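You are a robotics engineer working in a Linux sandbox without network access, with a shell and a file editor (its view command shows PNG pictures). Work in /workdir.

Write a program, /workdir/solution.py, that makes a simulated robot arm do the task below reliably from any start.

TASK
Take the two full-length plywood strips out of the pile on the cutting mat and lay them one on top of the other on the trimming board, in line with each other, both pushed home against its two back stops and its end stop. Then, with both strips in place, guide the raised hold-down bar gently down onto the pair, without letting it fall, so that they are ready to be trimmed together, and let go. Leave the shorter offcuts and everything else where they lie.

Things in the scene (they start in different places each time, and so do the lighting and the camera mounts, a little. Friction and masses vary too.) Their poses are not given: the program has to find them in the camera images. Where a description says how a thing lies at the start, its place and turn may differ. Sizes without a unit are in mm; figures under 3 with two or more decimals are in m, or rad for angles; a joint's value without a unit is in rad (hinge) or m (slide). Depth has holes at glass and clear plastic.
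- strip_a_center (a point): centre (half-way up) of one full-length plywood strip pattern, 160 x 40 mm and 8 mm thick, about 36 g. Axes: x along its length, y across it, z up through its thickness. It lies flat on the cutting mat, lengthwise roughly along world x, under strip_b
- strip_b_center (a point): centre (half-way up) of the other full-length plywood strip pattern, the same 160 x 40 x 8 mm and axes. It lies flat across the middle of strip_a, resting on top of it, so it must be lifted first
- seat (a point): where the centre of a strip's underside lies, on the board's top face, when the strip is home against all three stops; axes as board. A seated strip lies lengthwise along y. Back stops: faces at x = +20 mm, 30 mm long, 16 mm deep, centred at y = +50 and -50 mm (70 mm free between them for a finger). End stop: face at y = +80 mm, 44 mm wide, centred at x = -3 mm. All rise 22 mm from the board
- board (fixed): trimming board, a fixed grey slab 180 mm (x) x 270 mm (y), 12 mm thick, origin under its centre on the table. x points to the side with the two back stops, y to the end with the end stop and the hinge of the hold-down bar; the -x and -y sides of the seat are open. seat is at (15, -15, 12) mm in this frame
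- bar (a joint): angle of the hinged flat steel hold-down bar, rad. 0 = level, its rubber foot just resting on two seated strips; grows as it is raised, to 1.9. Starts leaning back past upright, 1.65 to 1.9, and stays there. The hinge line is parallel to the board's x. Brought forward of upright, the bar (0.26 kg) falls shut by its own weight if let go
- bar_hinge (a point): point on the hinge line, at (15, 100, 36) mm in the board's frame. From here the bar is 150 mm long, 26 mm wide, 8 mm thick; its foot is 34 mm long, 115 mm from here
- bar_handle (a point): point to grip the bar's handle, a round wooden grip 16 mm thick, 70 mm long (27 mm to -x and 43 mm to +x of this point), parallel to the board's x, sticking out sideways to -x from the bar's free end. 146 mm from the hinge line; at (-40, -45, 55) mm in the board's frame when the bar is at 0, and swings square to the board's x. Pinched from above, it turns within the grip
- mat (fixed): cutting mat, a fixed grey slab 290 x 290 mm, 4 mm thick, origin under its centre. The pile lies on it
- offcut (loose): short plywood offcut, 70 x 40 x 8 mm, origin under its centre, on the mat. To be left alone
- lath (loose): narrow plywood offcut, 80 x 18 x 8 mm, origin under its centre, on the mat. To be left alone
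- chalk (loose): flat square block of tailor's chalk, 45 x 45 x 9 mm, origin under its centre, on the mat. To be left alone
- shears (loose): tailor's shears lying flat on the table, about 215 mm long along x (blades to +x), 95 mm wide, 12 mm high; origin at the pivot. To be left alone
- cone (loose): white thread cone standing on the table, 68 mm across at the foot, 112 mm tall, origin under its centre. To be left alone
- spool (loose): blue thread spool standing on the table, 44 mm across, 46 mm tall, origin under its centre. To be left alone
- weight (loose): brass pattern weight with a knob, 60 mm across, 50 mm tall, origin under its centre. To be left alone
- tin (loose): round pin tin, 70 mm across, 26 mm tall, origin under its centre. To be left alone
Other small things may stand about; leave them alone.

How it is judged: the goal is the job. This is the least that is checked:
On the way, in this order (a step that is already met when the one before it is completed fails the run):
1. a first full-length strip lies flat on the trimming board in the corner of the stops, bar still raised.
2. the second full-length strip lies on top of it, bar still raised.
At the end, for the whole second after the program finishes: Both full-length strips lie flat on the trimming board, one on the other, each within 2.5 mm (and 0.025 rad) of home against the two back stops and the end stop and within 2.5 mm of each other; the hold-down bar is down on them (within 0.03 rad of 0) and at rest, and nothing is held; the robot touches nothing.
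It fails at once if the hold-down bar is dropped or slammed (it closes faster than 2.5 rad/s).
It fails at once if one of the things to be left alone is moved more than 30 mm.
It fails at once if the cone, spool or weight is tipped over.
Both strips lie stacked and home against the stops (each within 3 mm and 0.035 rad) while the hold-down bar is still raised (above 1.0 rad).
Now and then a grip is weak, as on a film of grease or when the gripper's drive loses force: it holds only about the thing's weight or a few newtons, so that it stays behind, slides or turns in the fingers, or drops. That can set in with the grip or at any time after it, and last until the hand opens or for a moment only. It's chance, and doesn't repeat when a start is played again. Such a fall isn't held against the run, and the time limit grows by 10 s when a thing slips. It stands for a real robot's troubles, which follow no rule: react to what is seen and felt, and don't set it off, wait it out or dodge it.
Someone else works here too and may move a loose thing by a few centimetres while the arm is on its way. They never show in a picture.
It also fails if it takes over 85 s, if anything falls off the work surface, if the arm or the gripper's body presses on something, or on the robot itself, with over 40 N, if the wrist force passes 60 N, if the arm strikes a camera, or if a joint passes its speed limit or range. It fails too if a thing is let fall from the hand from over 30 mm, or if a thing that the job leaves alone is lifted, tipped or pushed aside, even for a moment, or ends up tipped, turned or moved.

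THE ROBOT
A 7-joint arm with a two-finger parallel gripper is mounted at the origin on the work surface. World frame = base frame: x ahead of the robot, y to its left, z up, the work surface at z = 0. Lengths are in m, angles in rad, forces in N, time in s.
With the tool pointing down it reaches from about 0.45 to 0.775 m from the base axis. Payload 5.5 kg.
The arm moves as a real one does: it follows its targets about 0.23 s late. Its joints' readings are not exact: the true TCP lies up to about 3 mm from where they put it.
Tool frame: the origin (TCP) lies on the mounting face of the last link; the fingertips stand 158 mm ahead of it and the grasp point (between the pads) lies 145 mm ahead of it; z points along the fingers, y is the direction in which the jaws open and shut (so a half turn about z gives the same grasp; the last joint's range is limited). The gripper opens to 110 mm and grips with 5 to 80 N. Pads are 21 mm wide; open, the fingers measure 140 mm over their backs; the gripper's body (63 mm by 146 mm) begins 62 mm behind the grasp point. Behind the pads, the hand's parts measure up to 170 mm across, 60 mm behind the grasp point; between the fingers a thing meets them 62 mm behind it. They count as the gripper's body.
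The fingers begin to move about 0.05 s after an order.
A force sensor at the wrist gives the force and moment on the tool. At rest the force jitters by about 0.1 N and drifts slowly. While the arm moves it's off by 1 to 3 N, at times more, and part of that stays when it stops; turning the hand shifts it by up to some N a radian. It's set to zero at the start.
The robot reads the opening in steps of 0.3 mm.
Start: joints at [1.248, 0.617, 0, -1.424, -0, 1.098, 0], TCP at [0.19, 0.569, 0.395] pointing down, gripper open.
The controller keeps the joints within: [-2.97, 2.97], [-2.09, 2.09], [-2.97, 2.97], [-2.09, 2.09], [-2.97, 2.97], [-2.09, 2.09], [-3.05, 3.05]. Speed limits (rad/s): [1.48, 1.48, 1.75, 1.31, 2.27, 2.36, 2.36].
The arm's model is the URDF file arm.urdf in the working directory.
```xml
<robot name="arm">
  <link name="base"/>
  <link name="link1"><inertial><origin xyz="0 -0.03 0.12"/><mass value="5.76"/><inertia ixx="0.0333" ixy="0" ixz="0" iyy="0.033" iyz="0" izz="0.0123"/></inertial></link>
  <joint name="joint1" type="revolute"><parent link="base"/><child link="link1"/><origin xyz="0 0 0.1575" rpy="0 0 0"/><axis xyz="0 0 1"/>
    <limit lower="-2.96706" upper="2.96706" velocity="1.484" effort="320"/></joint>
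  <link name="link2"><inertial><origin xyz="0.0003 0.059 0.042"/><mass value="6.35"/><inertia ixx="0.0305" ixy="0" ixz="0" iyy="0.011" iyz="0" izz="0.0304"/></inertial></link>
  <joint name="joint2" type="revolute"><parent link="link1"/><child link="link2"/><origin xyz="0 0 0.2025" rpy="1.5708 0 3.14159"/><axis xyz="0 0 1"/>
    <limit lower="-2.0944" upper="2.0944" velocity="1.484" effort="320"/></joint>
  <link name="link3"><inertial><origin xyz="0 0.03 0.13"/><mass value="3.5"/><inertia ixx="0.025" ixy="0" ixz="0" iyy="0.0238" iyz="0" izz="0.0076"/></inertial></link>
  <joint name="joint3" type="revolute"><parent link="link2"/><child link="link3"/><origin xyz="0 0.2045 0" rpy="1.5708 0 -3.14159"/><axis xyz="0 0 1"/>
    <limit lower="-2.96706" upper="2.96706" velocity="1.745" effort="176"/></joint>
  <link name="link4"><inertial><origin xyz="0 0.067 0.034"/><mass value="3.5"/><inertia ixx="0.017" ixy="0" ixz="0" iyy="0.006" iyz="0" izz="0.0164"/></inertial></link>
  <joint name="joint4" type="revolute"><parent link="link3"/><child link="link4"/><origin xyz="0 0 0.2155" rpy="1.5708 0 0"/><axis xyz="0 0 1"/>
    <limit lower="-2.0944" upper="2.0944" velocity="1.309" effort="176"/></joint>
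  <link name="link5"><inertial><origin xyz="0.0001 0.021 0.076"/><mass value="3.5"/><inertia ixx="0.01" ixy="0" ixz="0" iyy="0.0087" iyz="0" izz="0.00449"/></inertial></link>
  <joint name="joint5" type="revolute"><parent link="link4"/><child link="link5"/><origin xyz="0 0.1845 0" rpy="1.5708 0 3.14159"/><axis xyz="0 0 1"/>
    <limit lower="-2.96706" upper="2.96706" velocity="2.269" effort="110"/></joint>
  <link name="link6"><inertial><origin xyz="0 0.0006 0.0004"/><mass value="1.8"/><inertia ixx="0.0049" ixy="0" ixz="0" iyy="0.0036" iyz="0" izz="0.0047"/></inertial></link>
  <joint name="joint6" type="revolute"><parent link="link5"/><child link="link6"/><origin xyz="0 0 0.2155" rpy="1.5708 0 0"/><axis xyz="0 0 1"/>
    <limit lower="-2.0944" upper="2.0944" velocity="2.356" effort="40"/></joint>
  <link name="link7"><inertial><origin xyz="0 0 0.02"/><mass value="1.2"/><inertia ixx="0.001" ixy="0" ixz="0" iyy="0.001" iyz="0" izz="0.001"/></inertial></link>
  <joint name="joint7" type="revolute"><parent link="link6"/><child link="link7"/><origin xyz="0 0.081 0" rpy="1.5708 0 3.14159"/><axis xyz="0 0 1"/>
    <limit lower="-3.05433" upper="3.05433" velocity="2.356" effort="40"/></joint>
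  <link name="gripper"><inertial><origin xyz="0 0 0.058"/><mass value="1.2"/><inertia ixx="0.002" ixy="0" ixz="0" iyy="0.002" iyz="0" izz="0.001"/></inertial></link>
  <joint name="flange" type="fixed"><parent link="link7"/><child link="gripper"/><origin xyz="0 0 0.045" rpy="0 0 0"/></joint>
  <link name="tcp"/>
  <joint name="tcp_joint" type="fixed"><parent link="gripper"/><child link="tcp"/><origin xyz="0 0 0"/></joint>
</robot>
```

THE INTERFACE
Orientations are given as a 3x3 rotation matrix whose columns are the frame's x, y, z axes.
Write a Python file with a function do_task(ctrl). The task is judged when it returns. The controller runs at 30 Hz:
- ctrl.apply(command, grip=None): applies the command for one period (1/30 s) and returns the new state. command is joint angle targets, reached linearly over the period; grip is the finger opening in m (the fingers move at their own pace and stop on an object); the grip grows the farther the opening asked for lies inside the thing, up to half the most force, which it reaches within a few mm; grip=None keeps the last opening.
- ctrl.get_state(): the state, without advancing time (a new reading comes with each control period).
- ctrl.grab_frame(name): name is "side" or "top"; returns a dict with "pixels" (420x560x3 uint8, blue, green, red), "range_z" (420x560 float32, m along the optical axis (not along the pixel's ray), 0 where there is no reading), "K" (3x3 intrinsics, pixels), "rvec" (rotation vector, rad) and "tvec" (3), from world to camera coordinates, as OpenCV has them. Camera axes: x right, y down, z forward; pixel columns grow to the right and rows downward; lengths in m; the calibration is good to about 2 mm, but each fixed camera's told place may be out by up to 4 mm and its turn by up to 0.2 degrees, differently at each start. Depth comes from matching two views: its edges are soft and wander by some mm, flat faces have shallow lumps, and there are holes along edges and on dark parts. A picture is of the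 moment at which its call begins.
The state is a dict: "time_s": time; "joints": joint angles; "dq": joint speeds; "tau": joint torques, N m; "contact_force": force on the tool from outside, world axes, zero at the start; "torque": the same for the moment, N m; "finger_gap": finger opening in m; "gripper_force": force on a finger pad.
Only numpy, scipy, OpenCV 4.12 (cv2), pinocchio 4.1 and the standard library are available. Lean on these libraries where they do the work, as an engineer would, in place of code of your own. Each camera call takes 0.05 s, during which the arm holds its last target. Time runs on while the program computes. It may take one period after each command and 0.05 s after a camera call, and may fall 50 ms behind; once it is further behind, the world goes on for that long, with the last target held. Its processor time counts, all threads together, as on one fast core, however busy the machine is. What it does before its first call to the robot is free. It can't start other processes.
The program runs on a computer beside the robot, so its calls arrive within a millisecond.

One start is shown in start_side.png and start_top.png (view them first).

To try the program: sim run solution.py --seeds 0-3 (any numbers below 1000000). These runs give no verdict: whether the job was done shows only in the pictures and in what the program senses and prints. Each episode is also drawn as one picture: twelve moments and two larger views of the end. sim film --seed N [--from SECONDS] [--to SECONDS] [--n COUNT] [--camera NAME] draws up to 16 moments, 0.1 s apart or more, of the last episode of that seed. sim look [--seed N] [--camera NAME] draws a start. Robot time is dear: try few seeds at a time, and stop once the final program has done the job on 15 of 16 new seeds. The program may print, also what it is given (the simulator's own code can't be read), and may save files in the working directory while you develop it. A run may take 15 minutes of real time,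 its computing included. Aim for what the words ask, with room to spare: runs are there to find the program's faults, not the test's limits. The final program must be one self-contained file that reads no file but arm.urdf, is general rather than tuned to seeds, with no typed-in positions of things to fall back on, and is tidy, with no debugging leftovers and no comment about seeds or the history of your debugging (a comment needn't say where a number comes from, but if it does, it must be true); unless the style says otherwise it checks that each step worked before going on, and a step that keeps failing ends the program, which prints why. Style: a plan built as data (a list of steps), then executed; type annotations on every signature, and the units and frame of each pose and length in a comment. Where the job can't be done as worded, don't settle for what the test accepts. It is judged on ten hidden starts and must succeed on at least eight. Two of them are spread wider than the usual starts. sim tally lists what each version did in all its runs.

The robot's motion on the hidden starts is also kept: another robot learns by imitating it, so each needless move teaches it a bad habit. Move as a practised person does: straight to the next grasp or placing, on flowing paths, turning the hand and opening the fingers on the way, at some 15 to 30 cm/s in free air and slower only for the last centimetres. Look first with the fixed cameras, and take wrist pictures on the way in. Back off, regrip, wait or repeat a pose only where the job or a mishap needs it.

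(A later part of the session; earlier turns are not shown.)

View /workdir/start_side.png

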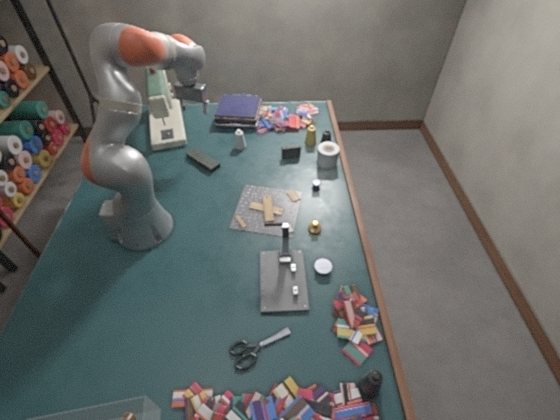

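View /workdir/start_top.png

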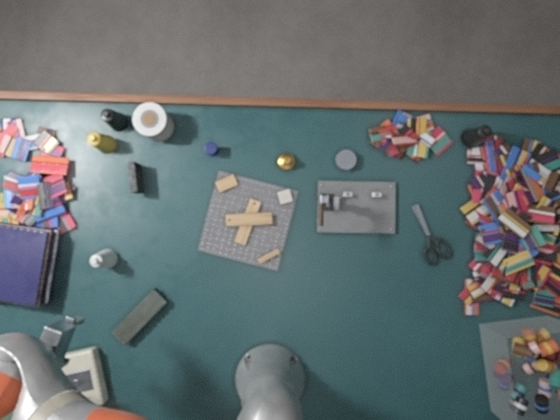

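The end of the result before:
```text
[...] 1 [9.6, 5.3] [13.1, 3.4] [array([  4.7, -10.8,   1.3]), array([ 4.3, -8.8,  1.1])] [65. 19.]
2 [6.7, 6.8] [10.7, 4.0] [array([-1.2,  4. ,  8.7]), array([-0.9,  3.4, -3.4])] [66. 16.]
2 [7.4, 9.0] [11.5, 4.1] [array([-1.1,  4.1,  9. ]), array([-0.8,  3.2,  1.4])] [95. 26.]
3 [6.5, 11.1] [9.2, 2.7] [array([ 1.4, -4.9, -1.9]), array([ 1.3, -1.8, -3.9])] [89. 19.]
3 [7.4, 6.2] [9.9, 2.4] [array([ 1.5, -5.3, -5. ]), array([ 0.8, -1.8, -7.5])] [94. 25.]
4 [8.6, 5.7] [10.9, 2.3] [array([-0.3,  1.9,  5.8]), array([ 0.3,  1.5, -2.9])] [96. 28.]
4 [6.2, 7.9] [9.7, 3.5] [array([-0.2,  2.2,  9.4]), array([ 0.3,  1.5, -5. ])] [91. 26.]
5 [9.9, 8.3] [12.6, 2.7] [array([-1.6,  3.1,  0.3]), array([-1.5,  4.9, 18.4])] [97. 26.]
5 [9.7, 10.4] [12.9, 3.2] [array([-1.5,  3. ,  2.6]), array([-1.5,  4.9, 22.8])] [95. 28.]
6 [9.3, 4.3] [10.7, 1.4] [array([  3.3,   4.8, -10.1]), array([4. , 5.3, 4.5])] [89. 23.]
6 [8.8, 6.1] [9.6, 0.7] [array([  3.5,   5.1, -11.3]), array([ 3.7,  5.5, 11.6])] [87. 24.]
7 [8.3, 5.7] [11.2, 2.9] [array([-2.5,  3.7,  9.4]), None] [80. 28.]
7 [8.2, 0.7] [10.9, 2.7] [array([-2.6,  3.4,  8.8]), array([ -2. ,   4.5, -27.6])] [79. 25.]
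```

```bash
cd /workdir; cat > dev/tail.py <<'E'


# ---- development wrapper
import pickle as _pk
_do_task = do_task
class _Log:
    def __init__(s, c): s.c=c; s.log=[]; s.fr=[]
    def get_state(s): return s.c.get_state()
    def apply(s, q, g=None):
        st=s.c.apply(q,g); s.log.append(dict(st,qc=np.array(q),g=g)); return st
    def grab_frame(s, n):
        f=s.c.grab_frame(n); s.fr.append(dict(f,name=n,t=s.log[-1]['time_s'] if s.log else 0)); return f
def do_task(ctrl):
    c=_Log(ctrl); job=Job(c)
    try:
        execute(make_plan(job), lambda: job.arm.state["time_s"])
    finally:
        c.grab_frame('top'); c.grab_frame('side')
        tag=int(abs(c.fr[0]['tvec']).sum()*1e6)%100000
        print('tag',tag,'bias',np.round(job.bias*1000,1),'touch',[round(t[1]*1000,1) for t in job._touches],'board',np.round(job.board.origin[:2],3),round(job.board.yaw,2),'bar',round(job.bar_angle,2))
        _pk.dump((c.log,c.fr,{k:(b.origin,b.yaw) for k,b in job.boards.items()},job.bias),open(f'data/r_{tag}.pkl','wb'))
E
cat > dev/run.sh <<'E'
cd /workdir; cat solution.py dev/tail.py > dev/logged.py; sim run dev/logged.py --seeds $1
E
cat > dev/show.py <<'E'
import sys,pickle,numpy as np
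sys.path[:0]=['.','dev']
import pinocchio as pin
from plot import plot
M=pin.buildModelFromUrdf('arm.urdf'); D=M.createData(); F=M.getFrameId('tcp')
def fk(q):
    pin.framesForwardKinematics(M,D,q); T=D.oMf[F]; return T.translation+T.rotation[:,2]*.158
def load(tag):
    log,fr,b,bias=pickle.load(open(f'data/r_{tag}.pkl','rb'))
    g=lambda k:np.array([l[k] for l in log],float)
    return g,np.array([fk(l['joints']) for l in log]),fr,b,bias
if __name__=='__main__':
    g,P,fr,b,bias=load(sys.argv[1]); t=g('time_s')
    m=(t>float(sys.argv[2]))&(t<float(sys.argv[3])) if len(sys.argv)>2 else t>-1
    v=np.linalg.norm(np.gradient(P,t,axis=0),axis=1)
    plot(t[m],[('xy',(P[m,:2]-P[m][-1,:2])*1000),('z',P[m,2]*1000),('speed',v[m]),('F',g('contact_force')[m]),('gap,cmd,gripF',np.c_[g('finger_gap')*1000,g('g')*1000,g('gripper_force')][m]),('dt',np.gradient(t)[m])],'pics/a.png')
E
sh dev/run.sh 0
```

```text
seed 0: ran (35.21 s, 0.11 s of it while the program computed)
  peaks (forces smoothed over 0.04 s; joint_speed as a share of its limit): {'wrist_N': 20.79, 'joint_speed': 0.71}
  printed:
      0.0 s  survey: done
      6.6 s  reach for strip 1: done
      7.1 s  grip strip 1: done
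     10.5 s  carry strip 1: done
     14.2 s  push strip 1 home: done
     14.5 s  release strip 1: done
    GAP 0 top -0.00027222204041458793
     18.7 s  reach for strip 2: done
     19.2 s  grip strip 2: done
     22.8 s  carry strip 2: done
     25.7 s  push strip 2 home: done
     26.0 s  release strip 2: done
    GAP 1 top -0.00019226539890557944
     28.2 s  reach for the handle: done
     28.9 s  grip the handle: done
     32.6 s  lower the bar: done
     33.8 s  let go: done
    tag 81282 bias [-2.2 -1.9 -0.7] touch [np.float64(-2.1), np.float64(1.6), np.float64(-2.0), np.float64(-0.5)] board [0.504 0.256] -0.15 bar 1.89
seed 0 drawn, picture: /workdir/pics/film_10_0.png
1 run
```

```bash
cd /workdir; python3 dev/show.py 81282
```

View /workdir/pics/a.png

View /workdir/pics/film_10_0.png

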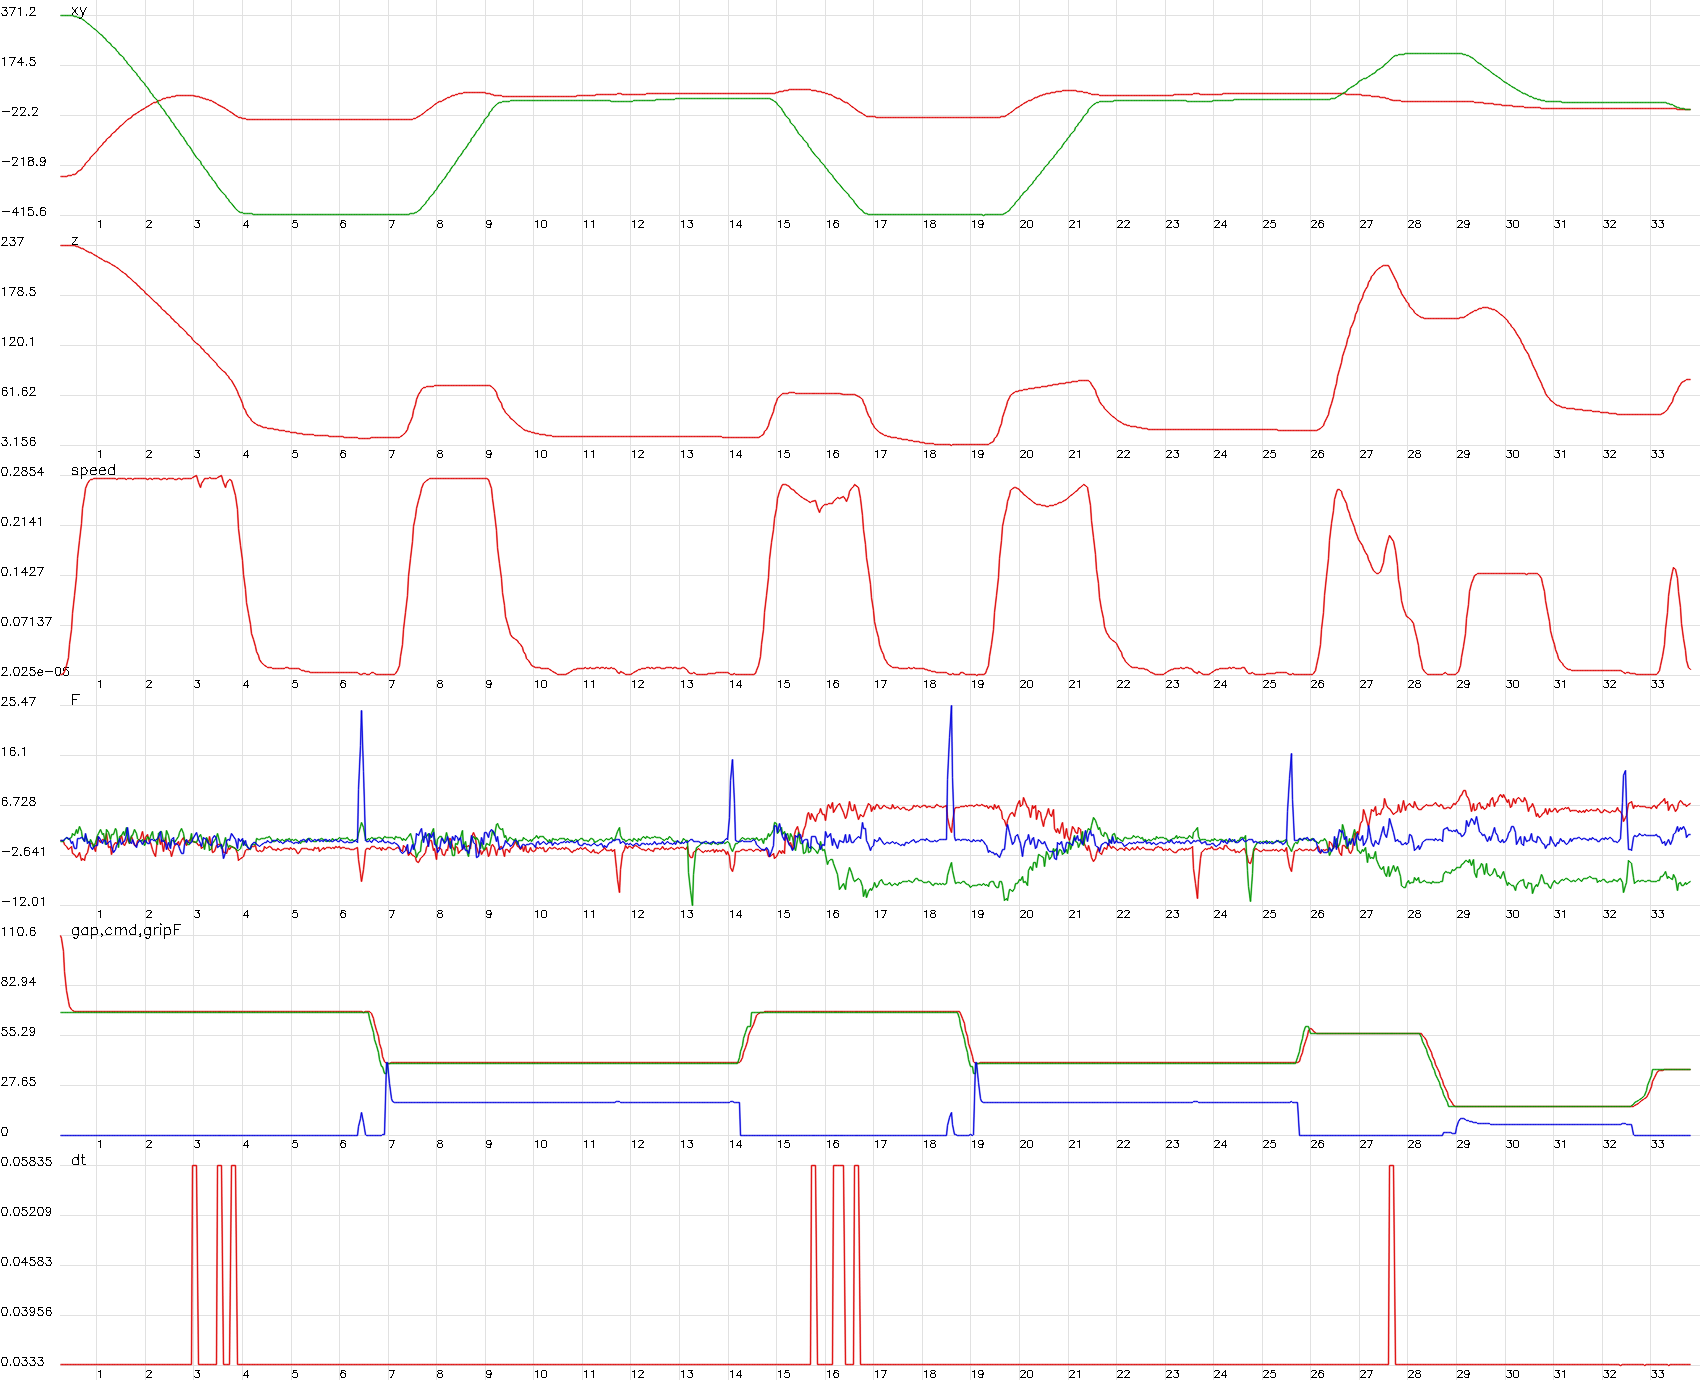

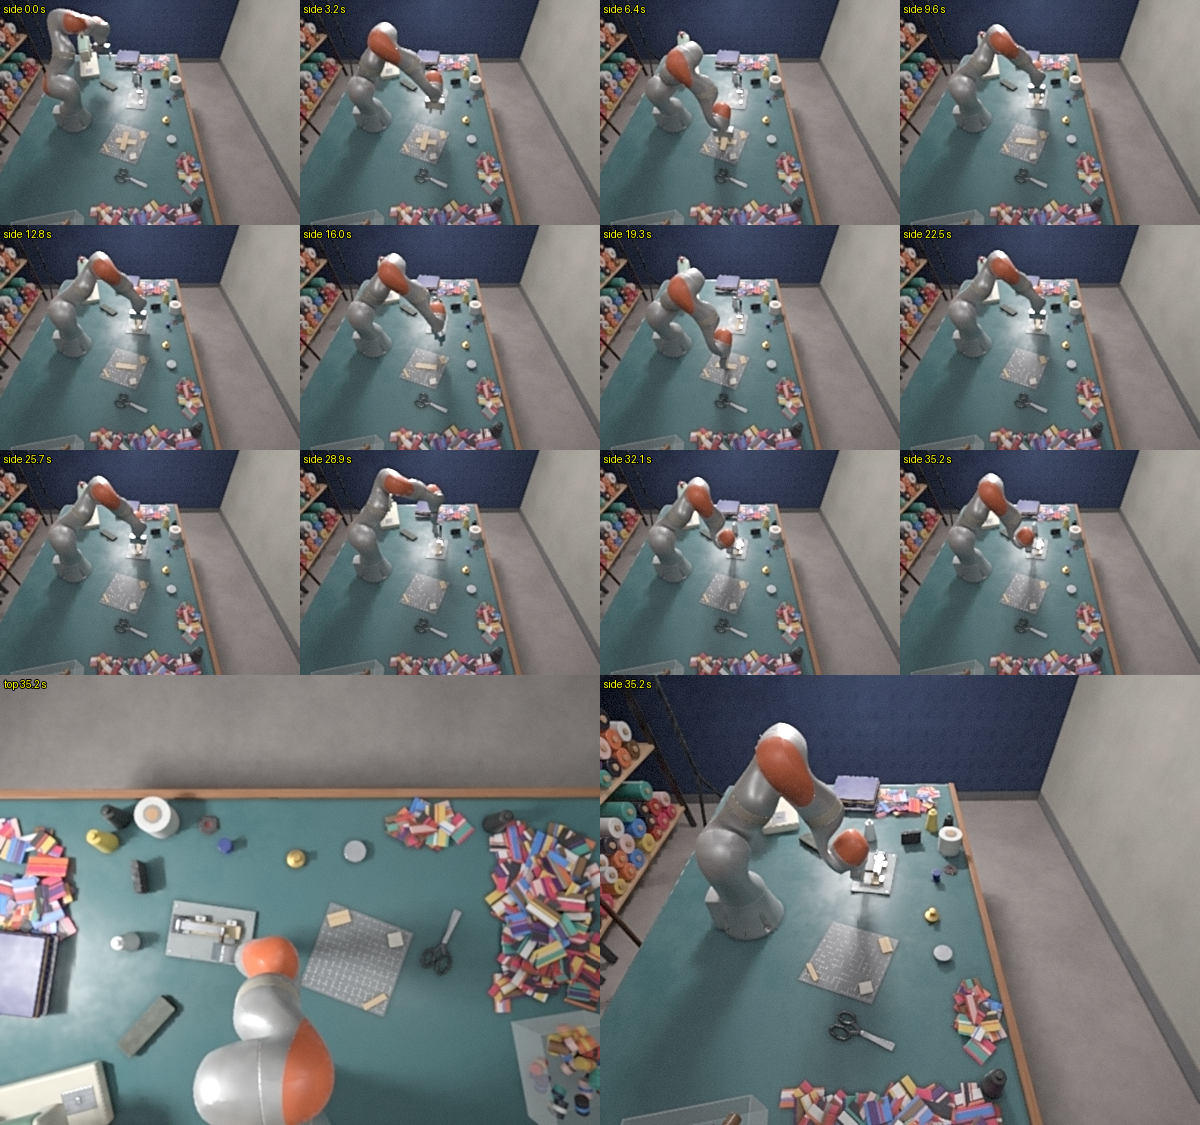

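```bash
cd /workdir; sh dev/run.sh 1-5 | grep -v ': done'
```

```text
seed 1: ran (34.97 s, 0.12 s of it while the program computed)
  peaks (forces smoothed over 0.04 s; joint_speed as a share of its limit): {'wrist_N': 18.23, 'joint_speed': 0.71}
  printed:
    GAP 0 top 0.0013766368539449075
    GAP 1 top None
    GAP 1 side 0.0007702488345698706
    tag 76743 bias [ 3.5 -8.3 -0.7] touch [np.float64(2.2), np.float64(-5.1), np.float64(2.2), np.float64(-4.5)] board [ 0.583 -0.193] 0.13 bar 1.76
seed 2: ran (35.03 s, 0.09 s of it while the program computed)
  peaks (forces smoothed over 0.04 s; joint_speed as a share of its limit): {'wrist_N': 15.95, 'joint_speed': 0.71}
  printed:
    GAP 0 top 0.00029310870731692447
    GAP 1 top 0.00104454074289943
    tag 19649 bias [-3.7  1.  -0.5] touch [np.float64(-4.1), np.float64(-1.8), np.float64(-4.0), np.float64(3.9)] board [0.521 0.248] -0.12 bar 1.74
seed 3: ran (35.96 s, 0.12 s of it while the program computed)
  peaks (forces smoothed over 0.04 s; joint_speed as a share of its limit): {'wrist_N': 21.66, 'joint_speed': 0.69}
  printed:
    GAP 0 top 0.0004981599749539369
    GAP 1 top 0.0006110458054151483
    tag 88979 bias [-0.3  3.1 -0.7] touch [np.float64(-0.4), np.float64(-0.8), np.float64(-0.7), np.float64(2.8)] board [ 0.501 -0.222] 0.02 bar 1.92
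seed 4: ran (34.78 s, 0.08 s of it while the program computed)
  peaks (forces smoothed over 0.04 s; joint_speed as a share of its limit): {'wrist_N': 21.96, 'joint_speed': 0.71}
  printed:
    GAP 0 top None
    GAP 1 top -0.0002858460629477121
     32.3 s  let go: the point [0.383 0.215 0.061] is out of reach
     32.6 s  let go: the point [0.383 0.215 0.061] is out of reach
     33.0 s  let go: the point [0.383 0.215 0.061] is out of reach
     33.4 s  let go: the point [0.383 0.215 0.061] is out of reach
    Giving up: 'let go' failed 4 times, last because the point [0.383 0.215 0.061] is out of reach.
    tag 97232 bias [ 3.6 -0.5 -0.6] touch [np.float64(3.5), np.float64(2.8), np.float64(3.5), np.float64(-3.8)] board [0.425 0.259] -0.13 bar 1.69
seed 5: ran (35.29 s, 0.07 s of it while the program computed)
  peaks (forces smoothed over 0.04 s; joint_speed as a share of its limit): {'wrist_N': 14.39, 'joint_speed': 0.71}
  printed:
    GAP 0 top 0.0010501737442289182
    GAP 1 top None
    GAP 1 side 0.0010081247907603537
    tag 79200 bias [ 1.6 -3.3 -0.6] touch [np.float64(1.9), np.float64(-2.1), np.float64(2.3), np.float64(-1.7)] board [ 0.586 -0.181] -0.07 bar 1.76
seed 1 drawn, picture: /workdir/pics/film_15_1.png
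seed 2 drawn, picture: /workdir/pics/film_15_2.png
seed 3 drawn, picture: /workdir/pics/film_15_3.png
seed 4 drawn, picture: /workdir/pics/film_15_4.png
seed 5 drawn, picture: /workdir/pics/film_15_5.png
5 run
```

```bash
cd /workdir; python3 - <<'E'
s=open('solution.py').read()
def rep(a,b,new):
    global s
    i=s.index(a); j=s.index(b,i); s=s[:i]+new+s[j:]
def sub(a,b):
    global s
    assert s.count(a)==1,(a,s.count(a)); s=s.replace(a,b)
sub('''CREEP_SPEED, TOUCH_SPEED = 0.010, 0.004  # m/s where a contact is possible, and where one is due
''','''PUSH_SPEED = 0.016  # m/s, sideways against a stop
CREEP_SPEED, TOUCH_SPEED = 0.009, 0.004  # m/s downwards, where a contact may come, and is due
''')
sub('''LIFT = 0.06  # m, the upright part at either end of a transfer
''','''LIFT, ARCH = 0.055, 0.02  # m, a transfer's upright part at either end, and its rise between them
''')
sub('''    floor[-1] = max(floor[-1], goal[2] + LIFT)
''','''    floor[-1] = max(floor[-1], goal[2] + LIFT)
    bulge = min(ARCH, 0.1 * np.linalg.norm(goal[:2] - start[:2])) * np.sin(np.pi * share)
    floor = np.maximum(floor, np.interp(share, [0, 1], floor[[0, -1]]) + bulge)
''')
sub('''        knots = np.linspace(0, len(path) - 1''','''        heading = np.gradient(path[:, :3], lengths, axis=0)
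        bend = uniform_filter1d(np.linalg.norm(np.gradient(heading, lengths, axis=0), axis=1), 21)
        limit = np.minimum(limit, np.sqrt(2 * ACCELERATION / (bend + 1e-6)))

        knots = np.linspace(0, len(path) - 1''')
rep('    def follow(self','# ------------------------------------------------------------------------------------ the job','''    def follow(self, track: Track, feel: Array | None = None, feel_within: float = 1.0,
               glances: Sequence[tuple[float, Callable[[float], None]]] = (),
               bump: float = BUMP_FORCE) -> bool:
        """Follow a track; True if a touch ended it early.

        A touch is felt along the world direction `feel`, over the last `feel_within` m. Any other
        jolt of more than `bump` N is a setback. A glance is a time (s) and a look to take then.
        """
        glances = sorted(glances, key=lambda glance: glance[0])
        time, owed = 0.0, 0.0
        end = track.times[-1] + (3 * PERIOD if feel is not None else 0.0)
        while time < end:
            # A picture holds the target, so half of its time is made up before it and half after.
            glancing = bool(glances) and glances[0][0] <= time and not owed
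            span = PERIOD + owed + glancing * CAMERA_TIME / 2
            time, owed = time + span, glancing * CAMERA_TIME / 2
            self.send(track.at(time), span)

            jolt = self._forces[-1] - np.median(self._forces, axis=0)
            if feel is not None and np.linalg.norm(self._tips[-1] - track.poses[-1, :3]) < feel_within:
                # Fingers that have lost their force are pushed open before the wrist feels much.
                give = (self._gaps[-1] - min(self._gaps)) / 2 if self.grip_rule else 0.0
                if -jolt @ feel > TOUCH_FORCE or give > 0.0007:
                    self._stop_at_contact(feel, give)
                    return True
            if np.linalg.norm(jolt) > bump:
                self._stop_at_contact(-jolt / np.linalg.norm(jolt), 0.002)
                raise Setback("the hand ran into something")
            try:
                if self.grip_rule:
                    self.grip_rule()
                if glancing:
                    glances.pop(0)[1](time)
            except Setback:
                for pace in np.linspace(0.85, 0.0, 7):
                    time += pace * PERIOD
                    self.send(track.at(time))
                raise
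        return False

    def _stop_at_contact(self, direction: Array, back: float) -> None:
        """Return along a direction (world) to `back` m short of where the hand last moved freely."""
        overshoot = (self.pose[:3] - self._tips[0]) @ direction + back
        self.send(shifted(self.pose, -overshoot * direction))
        for _ in range(3):
            self.send(self.pose)
        self._gaps.clear()

    def line(self, shift: Array, speed: float) -> Track:
        """A straight move by a vector (m, world)."""
        return self.timed(np.array([self.pose, shifted(self.pose, shift)]), speed)

    def probe(self, direction: Array, distance: float, speed: float) -> bool:
        """Creep along a world direction for at most a distance (m); True if something was met."""
        return self.follow(self.line(direction * max(distance, 0.001), speed), feel=direction)


''')
sub('''        self.opening = float(self.state["finger_gap"])  # m, asked''','''        self._gaps: deque[float] = deque(maxlen=13)  # m, between the fingers
        self.opening = float(self.state["finger_gap"])  # m, asked''')
sub('''        self._forces.append(np.array(self.state["contact_force"]))
''','''        self._forces.append(np.array(self.state["contact_force"]))
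        self._gaps.append(self.state["finger_gap"])
''')
rep('@dataclass\nclass Grasp','@dataclass(frozen=True)\nclass Step','''@dataclass
class Grasp:
    """Where to take a strip."""
    strip: Frame  # as the top camera has it
    doubt: float  # m by which the strip's height may be wrong
    offset: float = 0.0  # m along the strip from its centre
    slope: float = 0.0  # rad, rise along the strip
    in_seat: bool = False  # all that lies at the stops is taken, to square it and push it home


class Job:
    """What is known of the scene, and the steps that change it. Layer 0 is the lower strip."""

    def __init__(self, ctrl: Any) -> None:
        self.arm = Arm(ctrl)
        self.boards: dict[str, Frame] = {}  # the board's frame as each camera has it
        self.bar_angle: float | None = None  # rad; None once the hand may have moved the bar
        self.swing = np.zeros((0, 6))  # hand poses that bring the bar down
        self.obstacles = np.zeros((0, 3))  # m, world
        self.pile: list[Frame] = []  # strips that the hand has not touched yet, top one first
        self.side_shift = np.zeros(3)  # m, world: top less side camera's reading of the pile
        self.grasp: Grasp | None = None
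        self.last_seen = np.zeros(3)  # m, world: where the strip being handled last was
        self.stops_felt = True  # at the last placing
        self.seat_seen = True  # the last placing has been checked in a picture
        self.gap = 0.0  # m from home in that picture
        self.spare_room = 0.0  # m, further from the stops than usual after hitting something
        self.bias = np.zeros(3)  # m, world: the arm's reading of a point less the top camera's
        self._touches: list[tuple[Array, float]] = []  # what is known of it
        self._picked_along = np.zeros(3)  # world direction of the hand's x at the last pick
        self._pick_bias = np.zeros(3)  # m, world: the bias reckoned with then

    @property
    def board(self) -> Frame:
        return self.boards["top"]

    def _learn(self, direction: Array, shift: float) -> None:
        """Take in a touch which says that bias . direction = shift (m)."""
        if abs(shift) < 0.012:
            self._touches.append((direction[:2], shift))
            rows, shifts = (np.array(column) for column in zip(*self._touches))
            self.bias[:2] = np.linalg.solve(rows.T @ rows + 0.1 * np.eye(2), rows.T @ shifts)

    def _transfer(self, goal: Array, slow: Sequence[tuple[float, float]] = (),
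                  loaded: bool = False) -> Track:
        boxes = HAND_BOXES + ((STRIP_BOX,) if loaded else ())
        path = transfer_path(self.arm.pose, goal, self.obstacles, boxes)
        return self.arm.timed(path, TRAVEL_SPEED, slow)

    def _stand_aside(self, point: Array, turn: float) -> None:
        """Clear the top camera's view of a point (m, world) by swinging `turn` rad outwards."""
        bearing = np.arctan2(point[1], point[0])
        bearing += turn if bearing > 0 else -turn
        goal = np.array([0.55 * np.cos(bearing), 0.55 * np.sin(bearing), 0.12, 0.0, 0.0, 0.0])
        goal[3] = self.arm.nearest_yaw(self.arm.pose[3], goal[:3])
        goal[2] = max(goal[2], safe_heights(goal[None], self.obstacles, HAND_BOXES)[0])
        path = transfer_path(self.arm.pose, goal, self.obstacles, HAND_BOXES, land=False)
        self.arm.follow(self.arm.timed(path, TRAVEL_SPEED))

    def survey(self) -> None:
        """Find the board, the bar, the pile and what stands in the way."""
        top, side = self.arm.look("top"), self.arm.look("side")
        board = find_board(top)
        self.boards = {"top": board, "side": fit_board(side, board)}
        self.bar_angle = find_raised_bar(top, board)
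        standing = top.standing_points()
        local = board.to_local(standing)
        elsewhere = (np.abs(local[:, 0]) > 0.09) | (np.abs(local[:, 1] - 0.03) > 0.17)
        self.obstacles = np.vstack([standing[elsewhere],
                                    board.to_world(fixture_points(self.bar_angle))])

        strips = find_strips(top, MAT_THICKNESS + STRIP_THICKNESS / 2)
        if len(strips) < 2:
            raise Setback(f"{len(strips)} of the two full-length strips are to be seen")
        first, second = strips
        rise = np.average([strip_lie(view, first, second)[0] - strip_lie(view, second, first)[0]
                           for view in (top, side)], weights=[2, 1])
        # Where depth cannot tell, the lower strip is the one that lies more along world x.
        if rise + 0.002 * (np.cos(second.yaw) ** 2 - np.cos(first.yaw) ** 2) < 0:
            first, second = second, first
        self.pile = [fit_strip(top, first.at_height(MAT_THICKNESS + STRIP_THICKNESS)),
                     fit_strip(top, second.at_height(MAT_THICKNESS))]
        self.side_shift = self.pile[0].origin - fit_strip(side, self.pile[0]).origin

    # ---- taking a strip

    def _sight(self, camera: str, strip: Frame) -> Frame | None:
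        """Where a camera now sees the strip that was at a known place, if it does."""
        for found in find_strips(self.arm.look(camera), strip.origin[2], like=strip):
            return Frame(found.origin + (camera == "side") * self.side_shift,
                         strip.yaw + half_turns_off(found.yaw - strip.yaw))
        return None

    def _watch_strip(self, camera: str, track: Track, time: float) -> None:
        """Steer the approach after a strip that has been moved."""
        old = self.grasp.strip
        new = self._sight(camera, old)
        if new is None:
            return
        change = np.r_[new.origin - old.origin, new.yaw - old.yaw, 0.0, 0.0]
        least = 0.002 if camera == "top" else 0.006  # m
        if np.linalg.norm(change[:3]) + 0.04 * abs(change[3]) < least:
            return
        print(f"The strip now lies {1000 * np.linalg.norm(change[:3]):.0f} mm from where it was.")
        self.grasp.strip = self.pile[0] = new
        time_left = track.time_within(0.03) - time
        if time_left < 0.5:
            raise Setback("the strip was moved")
        track.bend(change, time, time + min(time_left, 1.2))

    def _search(self, layer: int) -> Grasp:
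        """Find the strip for a layer after a mishap, moving the arm out of the view if need be."""
        last = self.grasp
        self.arm.hold(0.2)
        if last and not last.in_seat and np.linalg.norm(self.last_seen - last.strip.origin) < 0.05:
            again = self._sight("side", last.strip)
            if again is not None and np.linalg.norm(again.origin - last.strip.origin) < 0.012:
                return replace(last, strip=again, doubt=max(last.doubt, 0.002))
        for turn in (0.0, 0.45, -0.7):
            if turn:
                self._stand_aside(self.last_seen, turn)
            grasp = self._choose_grasp(self.arm.look("top"), layer)
            if grasp is not None:
                return grasp
        raise Setback("the strip is nowhere to be seen")

    def _at_seat(self, strip: Frame) -> bool:
        """Whether a strip lies more or less in the corner of the stops."""
        off = self.board.to_local(strip.origin) - SEAT
        return bool(abs(off[0]) < 0.015 and abs(off[1]) < 0.025
                    and abs(half_turns_off(strip.yaw - self.board.yaw - np.pi / 2)) < 0.2)

    def _choose_grasp(self, view: View, layer: int) -> Grasp | None:
        """How to take the strip that is wanted for a layer, wherever it has come to lie."""
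        strips = find_strips(view, BOARD_THICKNESS)
        if layer == 0 and self.pile:
            spare = [strip for strip in strips
                     if covers(self.pile[0], centre_line(strip), 0.005).mean() > 0.8]
            strips = [strip for strip in strips if not any(strip is other for other in spare)]
        if not strips:
            return None
        astray = [strip for strip in strips if not self._at_seat(strip)]
        if not astray:
            if layer == 1 and strip_lie(view, strips[0])[0] < SEAT[2] + 0.003:
                return None
            x, y, _ = self.board.to_local(strips[0].origin)
            centre = [min(x, SEAT[0]) - 0.002, np.clip(y, SEAT[1] - 0.012, SEAT[1]), SEAT[2]]
            return Grasp(Frame(self.board.to_world(centre), self.board.yaw + np.pi / 2), 0.002,
                         in_seat=True)
        strip = min(astray, key=lambda strip: np.linalg.norm(strip.origin - self.last_seen))
        if view.read(view.hidden, centre_line(strip)).mean() > 0.15:
            return None
        z, slope = strip_lie(view, strip)
        strip = fit_strip(view, strip.at_height(max(z, 0.0)))
        slope = slope if abs(slope) > 0.05 else 0.0
        return Grasp(strip, 0.005, self._finger_room(view, strip, slope), slope)

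    def _finger_room(self, view: View, strip: Frame, slope: float) -> float:
        """The place along a strip (m), near its centre, where least is in the fingers' way."""
        def cost(offset: float) -> float:
            z = offset * slope
            fingers = [strip.to_world(lattice(offset + np.linspace(-0.012, 0.012, 5),
                                              side * np.linspace(0.03, 0.05, 5), z))
                       for side in (-1, 1)]
            rise = max(view.read(view.height, finger).mean() for finger in fingers)
            near = np.abs(strip.to_local(self.obstacles) - [offset, 0.0, 0.0])
            blocked = np.any((near[:, 0] < 0.016) & (near[:, 1] < 0.054))
            return max(rise - strip.origin[2] - z, 0.002) + 0.02 * blocked + 0.1 * abs(offset)
        return float(min(np.arange(-0.045, 0.046, 0.005), key=cost))

    def reach(self, layer: int) -> None:
        """Bring the open fingers down astride the next strip until they feel what it lies on."""
        arm = self.arm
        arm.grip_rule, arm.opening = None, STRIP_OPENING
        in_pile = len(self.pile) == 2 - layer
        grasp = self.grasp = (Grasp(self.pile[0], 0.003 if layer == 0 else 0.001) if in_pile
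                              else self._search(layer))
        if grasp.in_seat:
            arm.opening = STRIP_OPENING + 0.02
        point = grasp.strip.to_world([grasp.offset, 0.0, grasp.offset * grasp.slope]) + self.bias
        yaw = arm.nearest_yaw(grasp.strip.yaw, point)
        goal = np.r_[point - grasp.doubt * UP, yaw, 0.0, -grasp.slope * np.cos(yaw - grasp.strip.yaw)]
        depth = (1 + layer * grasp.in_seat) * STRIP_THICKNESS  # m that the fingers pass
        track = self._transfer(goal, ((depth + 2 * grasp.doubt, CREEP_SPEED),
                                      (2 * grasp.doubt, TOUCH_SPEED)))
        glances = []
        if in_pile:
            glances = [(track.time_within(distance), partial(self._watch_strip, camera, track))
                       for camera, distance in (("top", 0.26), ("side", 0.13), ("side", 0.07))]
            if layer == 1:
                glances += [(track.time_within(distance), partial(self._check_seat, 0, camera))
                            for camera, distance in (("top", 0.17), ("top", 0.05), ("side", 0.03))]
        try:
            arm.follow(track, feel=-UP, feel_within=0.035, glances=glances)
            error = arm.pose[2] - point[2]  # m
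            if error > grasp.doubt + 0.002:
                raise Bump("a finger came down on top of something")
        except Bump:
            self.pile, self.last_seen, self.grasp = self.pile[in_pile:], grasp.strip.origin, None
            raise
        self.last_seen = grasp.strip.origin
        if in_pile:
            self.bias[2] += error
        arm.send(shifted(arm.pose, 0.0004 * UP))

    def _hold_strip(self, layer: int, force: float) -> None:
        """Keep a pad force (N) on the strip; squeeze if the grip fades, and notice if it is gone."""
        arm = self.arm
        if arm.state["finger_gap"] < STRIP_WIDTH - 0.003:
            arm.grip_rule = None
            raise Setback("the strip is not between the fingers", f"reach for strip {layer + 1}")
        firm = arm.state["gripper_force"] > 1.5
        arm.opening = STRIP_WIDTH - (force / GRIP_STIFFNESS if firm else 0.006)
        self.last_seen = arm.pose[:3]

    def grip(self, layer: int) -> None:
        """Close on the strip and check that it is its width which is held."""
        arm = self.arm
        arm.move_fingers(STRIP_WIDTH - 0.002, 0.12)
        self.pile = self.pile[len(self.pile) == 2 - layer:]
        arm.grip_rule = partial(self._hold_strip, layer, STRIP_GRIP)
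        arm.hold(0.2)
        if arm.state["finger_gap"] > STRIP_WIDTH + 0.003:
            raise Setback("the fingers did not close across the strip")
        self._picked_along = Frame(arm.pose[:3], arm.pose[3]).axes[0]
        self._pick_bias = self.bias.copy()

    # ---- seating a strip

    def _home_pose(self, layer: int, yaw: float) -> Array:
        """The hand pose, at a yaw (rad), that should hold the strip home, before any bias."""
        grasp = self.grasp
        offset = grasp.offset * (grasp.strip.axes[0] @ self._picked_along)  # m along the hand's x
        seat = self.board.to_world(SEAT + (0 if grasp.in_seat else layer) * STRIP_THICKNESS * UP)
        return np.r_[Frame(seat, yaw).to_world([offset, 0.0, 0.0]), yaw, 0.0, 0.0]

    def carry(self, layer: int) -> None:
        """Bring the strip to just over its place, a little short of the stops."""
        arm = self.arm
        if self.grasp.in_seat:
            arm.follow(arm.line(0.001 * UP, CREEP_SPEED))
            return
        yaw = arm.nearest_yaw(self.board.yaw + np.pi / 2, self.board.to_world(SEAT))
        short = np.array([0.006 if self._touches else 0.012, 0.012, 0.0])  # m, board frame
        short += [self.spare_room, 2 * self.spare_room, -0.0015]
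        goal = shifted(self._home_pose(layer, yaw), self.bias - short @ self.board.axes)
        track = self._transfer(goal, ((0.022, 0.06), (0.003, CREEP_SPEED)), loaded=True)
        try:
            if arm.follow(track, feel=-UP, feel_within=0.012):
                arm.send(shifted(arm.pose, 0.001 * UP))
        except Bump:
            self.spare_room += 0.008
            raise

    def push_home(self, layer: int) -> None:
        """Slide the strip to the back stops, then along them to the end stop, and set it down."""
        arm = self.arm
        across, along, _ = self.board.axes
        home = self._home_pose(layer, arm.pose[3])[:3]
        back = arm.probe(across, (home - arm.pose[:3]) @ across + 0.012, PUSH_SPEED)
        end = arm.probe(along, (home - arm.pose[:3]) @ along + 0.012, PUSH_SPEED)
        if back:
            self._learn(across, (arm.pose[:3] - home) @ across)
        if back and end and not self.grasp.in_seat:
            # The strip also sits off the hand's centre by whatever bias was unknown at the pick.
            picked = self._picked_along * np.sign(np.sin(arm.pose[3] - self.board.yaw))
            self._learn(along - picked, (arm.pose[:3] - home) @ along - self._pick_bias @ picked)
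        if self.grasp.in_seat and layer == 1:
            # In a light grip the strip that is home slides, while the other one catches up.
            arm.grip_rule = partial(self._hold_strip, layer, 5.0)
            arm.hold(0.2)
            arm.follow(arm.line(along * min(self.gap + 0.003, 0.018), PUSH_SPEED), bump=30.0)
        self.stops_felt, self.seat_seen = back and end and not self.grasp.in_seat, False
        arm.probe(-UP, arm.pose[2] - home[2] - self.bias[2] + 0.0012, TOUCH_SPEED)

    def release(self) -> None:
        """Open the fingers and check that they have let go."""
        self.arm.grip_rule = None
        self.arm.move_fingers(HANDLE_OPENING, 0.12)
        self.arm.hold(PERIOD)
        if self.arm.state["finger_gap"] < STRIP_WIDTH + 0.004:
            raise Setback("the fingers did not open")

    def _check_seat(self, layer: int, camera: str, _time: float = 0.0) -> None:
        """Check in a picture, unless that has been done, that the strips laid so far are home."""
        if self.seat_seen:
            return
        gap = seat_gap(self.arm.look(camera), self.boards[camera], layer + 1)
        print("GAP", layer, camera, gap)
        if gap is None:
            return
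        self.gap, self.seat_seen = gap, True
        if gap > (0.003 if self.stops_felt else 0.002):
            self.last_seen, self.grasp = self.board.to_world(SEAT), None
            raise Setback(f"strip {layer + 1} is not home", f"reach for strip {layer + 1}")

    # ---- the bar

    def _plan_swing(self, start: float, yaw: float) -> Array:
        """Hand poses that take the handle from a bar angle (rad) to just past level.

        The hand tilts as the bar sinks, so that the handle can slide along the pads where the two
        arcs disagree, and leans away from the base as far as it must to stay within reach.
        """
        facing = np.cos(yaw - self.board.yaw)  # +1 or -1
        for lean in np.arange(0.0, 0.6, 0.08):
            swing = []
            for angle in np.linspace(start, -0.06, 120):
                share = (start - max(angle, 0.0)) / start
                pose = np.r_[self.board.to_world(handle_point(angle)) + self.bias, yaw,
                             facing * share * BAR_TILT, facing * lean * ease(1.5 * share)]
                swing.append(shifted(pose, HANDLE_DEPTH * hand_rotation(pose)[:, 2]))
            if self.arm.can_reach(swing[::7] + [drawn_back(swing[-1], 1.2 * DRAW_BACK)]):
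                return np.array(swing)
        raise Setback("the bar's swing is out of reach")

    def reach_handle(self) -> None:
        """Bring the open fingers down astride the handle, checking the stack on the way."""
        arm = self.arm
        arm.grip_rule, arm.opening = None, HANDLE_OPENING
        if self.bar_angle is None:
            self._stand_aside(self.board.to_world(HINGE), 0.45)
            self.bar_angle = find_raised_bar(arm.look("top"), self.board)
        # The fingers close a little forward of it, so that they cannot jam it on its backstop.
        angle = self.bar_angle - 0.04
        yaw = arm.nearest_yaw(self.board.yaw, self.board.to_world(handle_point(angle)))
        self.swing = self._plan_swing(angle, yaw)
        track = self._transfer(self.swing[0], ((0.025, 0.08),))
        arm.follow(track, glances=[
            (track.time_within(distance), partial(self._check_seat, 1, camera))
            for camera, distance in (("top", 0.045), ("side", 0.03))])
        if not (self.seat_seen or self.stops_felt):
            self._stand_aside(self.board.to_world(SEAT), 0.45)
            self._check_seat(1, "top")
            raise Setback("the stack had to be checked from further off")

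    def _hold_handle(self) -> None:
        """Pinch lightly, giving way when the hand's arc and the handle's do not quite agree."""
        arm = self.arm
        if arm.state["finger_gap"] < HANDLE_THICKNESS - 0.002:
            arm.grip_rule = None
            raise Setback("the handle is not between the fingers", "reach for the handle")
        excess = arm.state["gripper_force"] - HANDLE_GRIP
        arm.opening = float(np.clip(arm.opening + 0.15 * excess / GRIP_STIFFNESS,
                                    HANDLE_THICKNESS - 0.003, HANDLE_THICKNESS + 0.006))

    def grip_handle(self) -> None:
        """Close gently on the handle and check that it is there."""
        arm = self.arm
        self.bar_angle = None
        arm.move_fingers(HANDLE_THICKNESS - 0.0003, 0.07)
        arm.grip_rule = self._hold_handle
        arm.hold(0.1)
        for _ in range(90):
            if arm.state["gripper_force"] > 2 and arm.state["finger_gap"] < HANDLE_THICKNESS + 0.002:
                return
            arm.hold(PERIOD)
        raise Setback("the fingers got no hold of the handle")

    def lower_bar(self) -> None:
        """Swing the bar down until its foot is felt to rest on the strips."""
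        arm = self.arm
        done = np.argmin(np.linalg.norm(self.swing[:, :3] - arm.pose[:3], axis=1))
        track = arm.timed(np.vstack([arm.pose, self.swing[done + 1:]]), BAR_SPEED,
                          ((0.014, CREEP_SPEED),))
        sinking = (handle_point(-0.01) - handle_point(0.01)) @ self.board.axes
        sinking /= np.linalg.norm(sinking)
        if not (arm.follow(track, feel=sinking, feel_within=0.02, bump=25.0)
                or arm.probe(sinking, 0.006, CREEP_SPEED)):
            raise Setback("the bar was not felt to land")

    def let_go(self) -> None:
        """Open slowly at first, in case the handle still lies on a finger, and draw back."""
        arm = self.arm
        arm.grip_rule = None
        arm.move_fingers(arm.state["finger_gap"] + 0.006, 0.02)
        arm.move_fingers(0.036, 0.1)
        arm.follow(arm.timed(np.array([arm.pose, drawn_back(arm.pose, DRAW_BACK)]), TRAVEL_SPEED))
        arm.hold(0.1)


''')
sub('''                 Step(f"carry {strip}", partial(job.carry, layer), reach),
                 Step(f"push {strip} home", partial(job.push_home, layer), reach),''','''                 Step(f"carry {strip}", partial(job.carry, layer), f"carry {strip}"),
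                 Step(f"push {strip} home", partial(job.push_home, layer), f"push {strip} home"),''')
sub('raise Setback("the hand ran into something")','raise Bump("the hand ran into something")')
sub('''        self.redo = redo

''','''        self.redo = redo


class Bump(Setback):
    """The hand met something where nothing should have been."""

''')
sub('''# --------------------------------------------------------------------------------- perception''','''def drawn_back(pose: Array, distance: float) -> Array:
    """A hand pose moved back along its fingers by a distance (m)."""
    return shifted(pose, -distance * hand_rotation(pose)[:, 2])


# --------------------------------------------------------------------------------- perception''')
sub('''UP = np.array''','''DRAW_BACK = 0.045  # m, off the handle at the end
UP = np.array''')
sub('''    def nearest_yaw(''','''    def solve_path(self, poses: Sequence[Array]) -> Array:
        """Joint angles (rad) for hand poses taken one after the other from here."""
        joints = [self.joints]
        for pose in poses:
            joints.append(self.solve(pose, joints[-1]))
        return np.array(joints[1:])

    def can_reach(self, poses: Sequence[Array]) -> bool:
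        try:
            self.solve_path(poses)
        except Setback:
            return False
        return True

    def nearest_yaw(''')
rep('''        joints = [self.joints]
        for pose in path[knots]''','''        limit = np.minimum(limit, 0.7''','''        rates = np.gradient(self.solve_path(path[knots]), lengths[knots], axis=0)
        rates = np.abs(rates) / self._model.velocityLimit
''')
sub('''                  boxes: Sequence[tuple[float, ...]]) -> Array:
    """Hand poses on a rounded arch that clears the obstacles and comes straight down on the goal.
''','''                  boxes: Sequence[tuple[float, ...]], land: bool = True) -> Array:
    """Hand poses on a rounded arch over the obstacles; to `land`, it comes straight down.
''')
sub('floor[-1] = max(floor[-1], goal[2] + LIFT)','floor[-1] = max(floor[-1], goal[2] + land * LIFT)')
open('solution.py','w').write(s)
E
sh dev/run.sh 4 | grep -v ': done'; sh dev/run.sh 6-12 | grep -v ': done'
```

```text
seed 4: stopped at 30.72 s: the program stopped with an error, or used up its computing time (30.72 s, 0.1 s of it while the program computed)
  peaks (forces smoothed over 0.04 s; joint_speed as a share of its limit): {'wrist_N': 20.54, 'joint_speed': 0.71}
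  printed:
    Traceback (most recent call last):
      File "/workdir/dev/logged.py", line 1107, in do_task
        print('tag',tag,'bias',np.round(job.bias*1000,1),'touch',[round(t[1]*1000,1) for t in job._touches],'board',np.round(job.board.origin[:2],3),round(job.board.yaw,2),'bar',round(job.bar_angle,2))
                                                                                                                                                                                  ~~~~~^^^^^^^^^^^^^^^^^
    TypeError: type NoneType doesn't define __round__ method
    GAP 0 top None
    GAP 0 top -0.000125667131573213
    GAP 1 top -8.133315203918123e-05
seed 4 drawn, picture: /workdir/pics/film_16_4.png
1 run
seed 6: stopped at 30.93 s: the program stopped with an error, or used up its computing time (30.93 s, 0.12 s of it while the program computed)
  peaks (forces smoothed over 0.04 s; joint_speed as a share of its limit): {'wrist_N': 18.34, 'joint_speed': 0.68}
  printed:
    Traceback (most recent call last):
      File "/workdir/dev/logged.py", line 1107, in do_task
        print('tag',tag,'bias',np.round(job.bias*1000,1),'touch',[round(t[1]*1000,1) for t in job._touches],'board',np.round(job.board.origin[:2],3),round(job.board.yaw,2),'bar',round(job.bar_angle,2))
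                                                                                                                                                                                  ~~~~~^^^^^^^^^^^^^^^^^
    TypeError: type NoneType doesn't define __round__ method
    GAP 0 top None
    GAP 0 top 0.0007805792512141717
    GAP 1 top 0.00025148390981465123
seed 7: stopped at 31.78 s: the program stopped with an error, or used up its computing time (31.78 s, 0.12 s of it while the program computed)
  peaks (forces smoothed over 0.04 s; joint_speed as a share of its limit): {'wrist_N': 17.95, 'joint_speed': 0.71}
  printed:
    Traceback (most recent call last):
      File "/workdir/dev/logged.py", line 1107, in do_task
        print('tag',tag,'bias',np.round(job.bias*1000,1),'touch',[round(t[1]*1000,1) for t in job._touches],'board',np.round(job.board.origin[:2],3),round(job.board.yaw,2),'bar',round(job.bar_angle,2))
                                                                                                                                                                                  ~~~~~^^^^^^^^^^^^^^^^^
    TypeError: type NoneType doesn't define __round__ method
    GAP 0 top 0.0004529818299405984
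    GAP 1 top -9.809745873360361e-05
seed 8: stopped at 30.99 s: the program stopped with an error, or used up its computing time (30.99 s, 0.12 s of it while the program computed)
  peaks (forces smoothed over 0.04 s; joint_speed as a share of its limit): {'wrist_N': 18.66, 'joint_speed': 0.7}
  printed:
    Traceback (most recent call last):
      File "/workdir/dev/logged.py", line 1107, in do_task
        print('tag',tag,'bias',np.round(job.bias*1000,1),'touch',[round(t[1]*1000,1) for t in job._touches],'board',np.round(job.board.origin[:2],3),round(job.board.yaw,2),'bar',round(job.bar_angle,2))
                                                                                                                                                                                  ~~~~~^^^^^^^^^^^^^^^^^
    TypeError: type NoneType doesn't define __round__ method
    GAP 0 top -0.0005141183244787026
    GAP 1 top -9.691776224939074e-05
seed 9: stopped at 30.97 s: the program stopped with an error, or used up its computing time (30.97 s, 0.1 s of it while the program computed)
  peaks (forces smoothed over 0.04 s; joint_speed as a share of its limit): {'wrist_N': 17.87, 'joint_speed': 0.7}
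  printed:
    Traceback (most recent call last):
      File "/workdir/dev/logged.py", line 1107, in do_task
        print('tag',tag,'bias',np.round(job.bias*1000,1),'touch',[round(t[1]*1000,1) for t in job._touches],'board',np.round(job.board.origin[:2],3),round(job.board.yaw,2),'bar',round(job.bar_angle,2))
                                                                                                                                                                                  ~~~~~^^^^^^^^^^^^^^^^^
    TypeError: type NoneType doesn't define __round__ method
    GAP 0 top 0.0010548579014849273
    GAP 1 top 0.0009854761994759805
seed 10: stopped at 30.48 s: the program stopped with an error, or used up its computing time (30.48 s, 0.1 s of it while the program computed)
  peaks (forces smoothed over 0.04 s; joint_speed as a share of its limit): {'wrist_N': 15.36, 'joint_speed': 0.71}
  printed:
    Traceback (most recent call last):
      File "/workdir/dev/logged.py", line 1107, in do_task
        print('tag',tag,'bias',np.round(job.bias*1000,1),'touch',[round(t[1]*1000,1) for t in job._touches],'board',np.round(job.board.origin[:2],3),round(job.board.yaw,2),'bar',round(job.bar_angle,2))
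                                                                                                                                                                                  ~~~~~^^^^^^^^^^^^^^^^^
    TypeError: type NoneType doesn't define __round__ method
    GAP 0 top None
    GAP 0 top -8.173658947876692e-05
    GAP 1 top 0.00043662182294975564
seed 11: stopped at 32.33 s: the program stopped with an error, or used up its computing time (32.33 s, 0.1 s of it while the program computed)
  peaks (forces smoothed over 0.04 s; joint_speed as a share of its limit): {'wrist_N': 17.97, 'joint_speed': 0.69}
  printed:
    Traceback (most recent call last):
      File "/workdir/dev/logged.py", line 1107, in do_task
        print('tag',tag,'bias',np.round(job.bias*1000,1),'touch',[round(t[1]*1000,1) for t in job._touches],'board',np.round(job.board.origin[:2],3),round(job.board.yaw,2),'bar',round(job.bar_angle,2))
                                                                                                                                                                                  ~~~~~^^^^^^^^^^^^^^^^^
    TypeError: type NoneType doesn't define __round__ method
    GAP 0 top -0.00012982211880220725
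    GAP 1 top -0.0001720314763429402
seed 12: stopped at 32.81 s: the program stopped with an error, or used up its computing time (32.81 s, 0.09 s of it while the program computed)
  peaks (forces smoothed over 0.04 s; joint_speed as a share of its limit): {'wrist_N': 16.07, 'joint_speed': 0.71}
  printed:
    Traceback (most recent call last):
      File "/workdir/dev/logged.py", line 1107, in do_task
        print('tag',tag,'bias',np.round(job.bias*1000,1),'touch',[round(t[1]*1000,1) for t in job._touches],'board',np.round(job.board.origin[:2],3),round(job.board.yaw,2),'bar',round(job.bar_angle,2))
                                                                                                                                                                                  ~~~~~^^^^^^^^^^^^^^^^^
    TypeError: type NoneType doesn't define __round__ method
    GAP 0 top 2.180228282162543e-05
    GAP 1 top None
    GAP 1 side 0.0011475417302656207
seed 6 drawn, picture: /workdir/pics/film_23_6.png
seed 7 drawn, picture: /workdir/pics/film_23_7.png
seed 8 drawn, picture: /workdir/pics/film_23_8.png
seed 9 drawn, picture: /workdir/pics/film_23_9.png
seed 10 drawn, picture: /workdir/pics/film_23_10.png
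seed 11 drawn, picture: /workdir/pics/film_23_11.png
seed 12 drawn, picture: /workdir/pics/film_23_12.png
7 run
```

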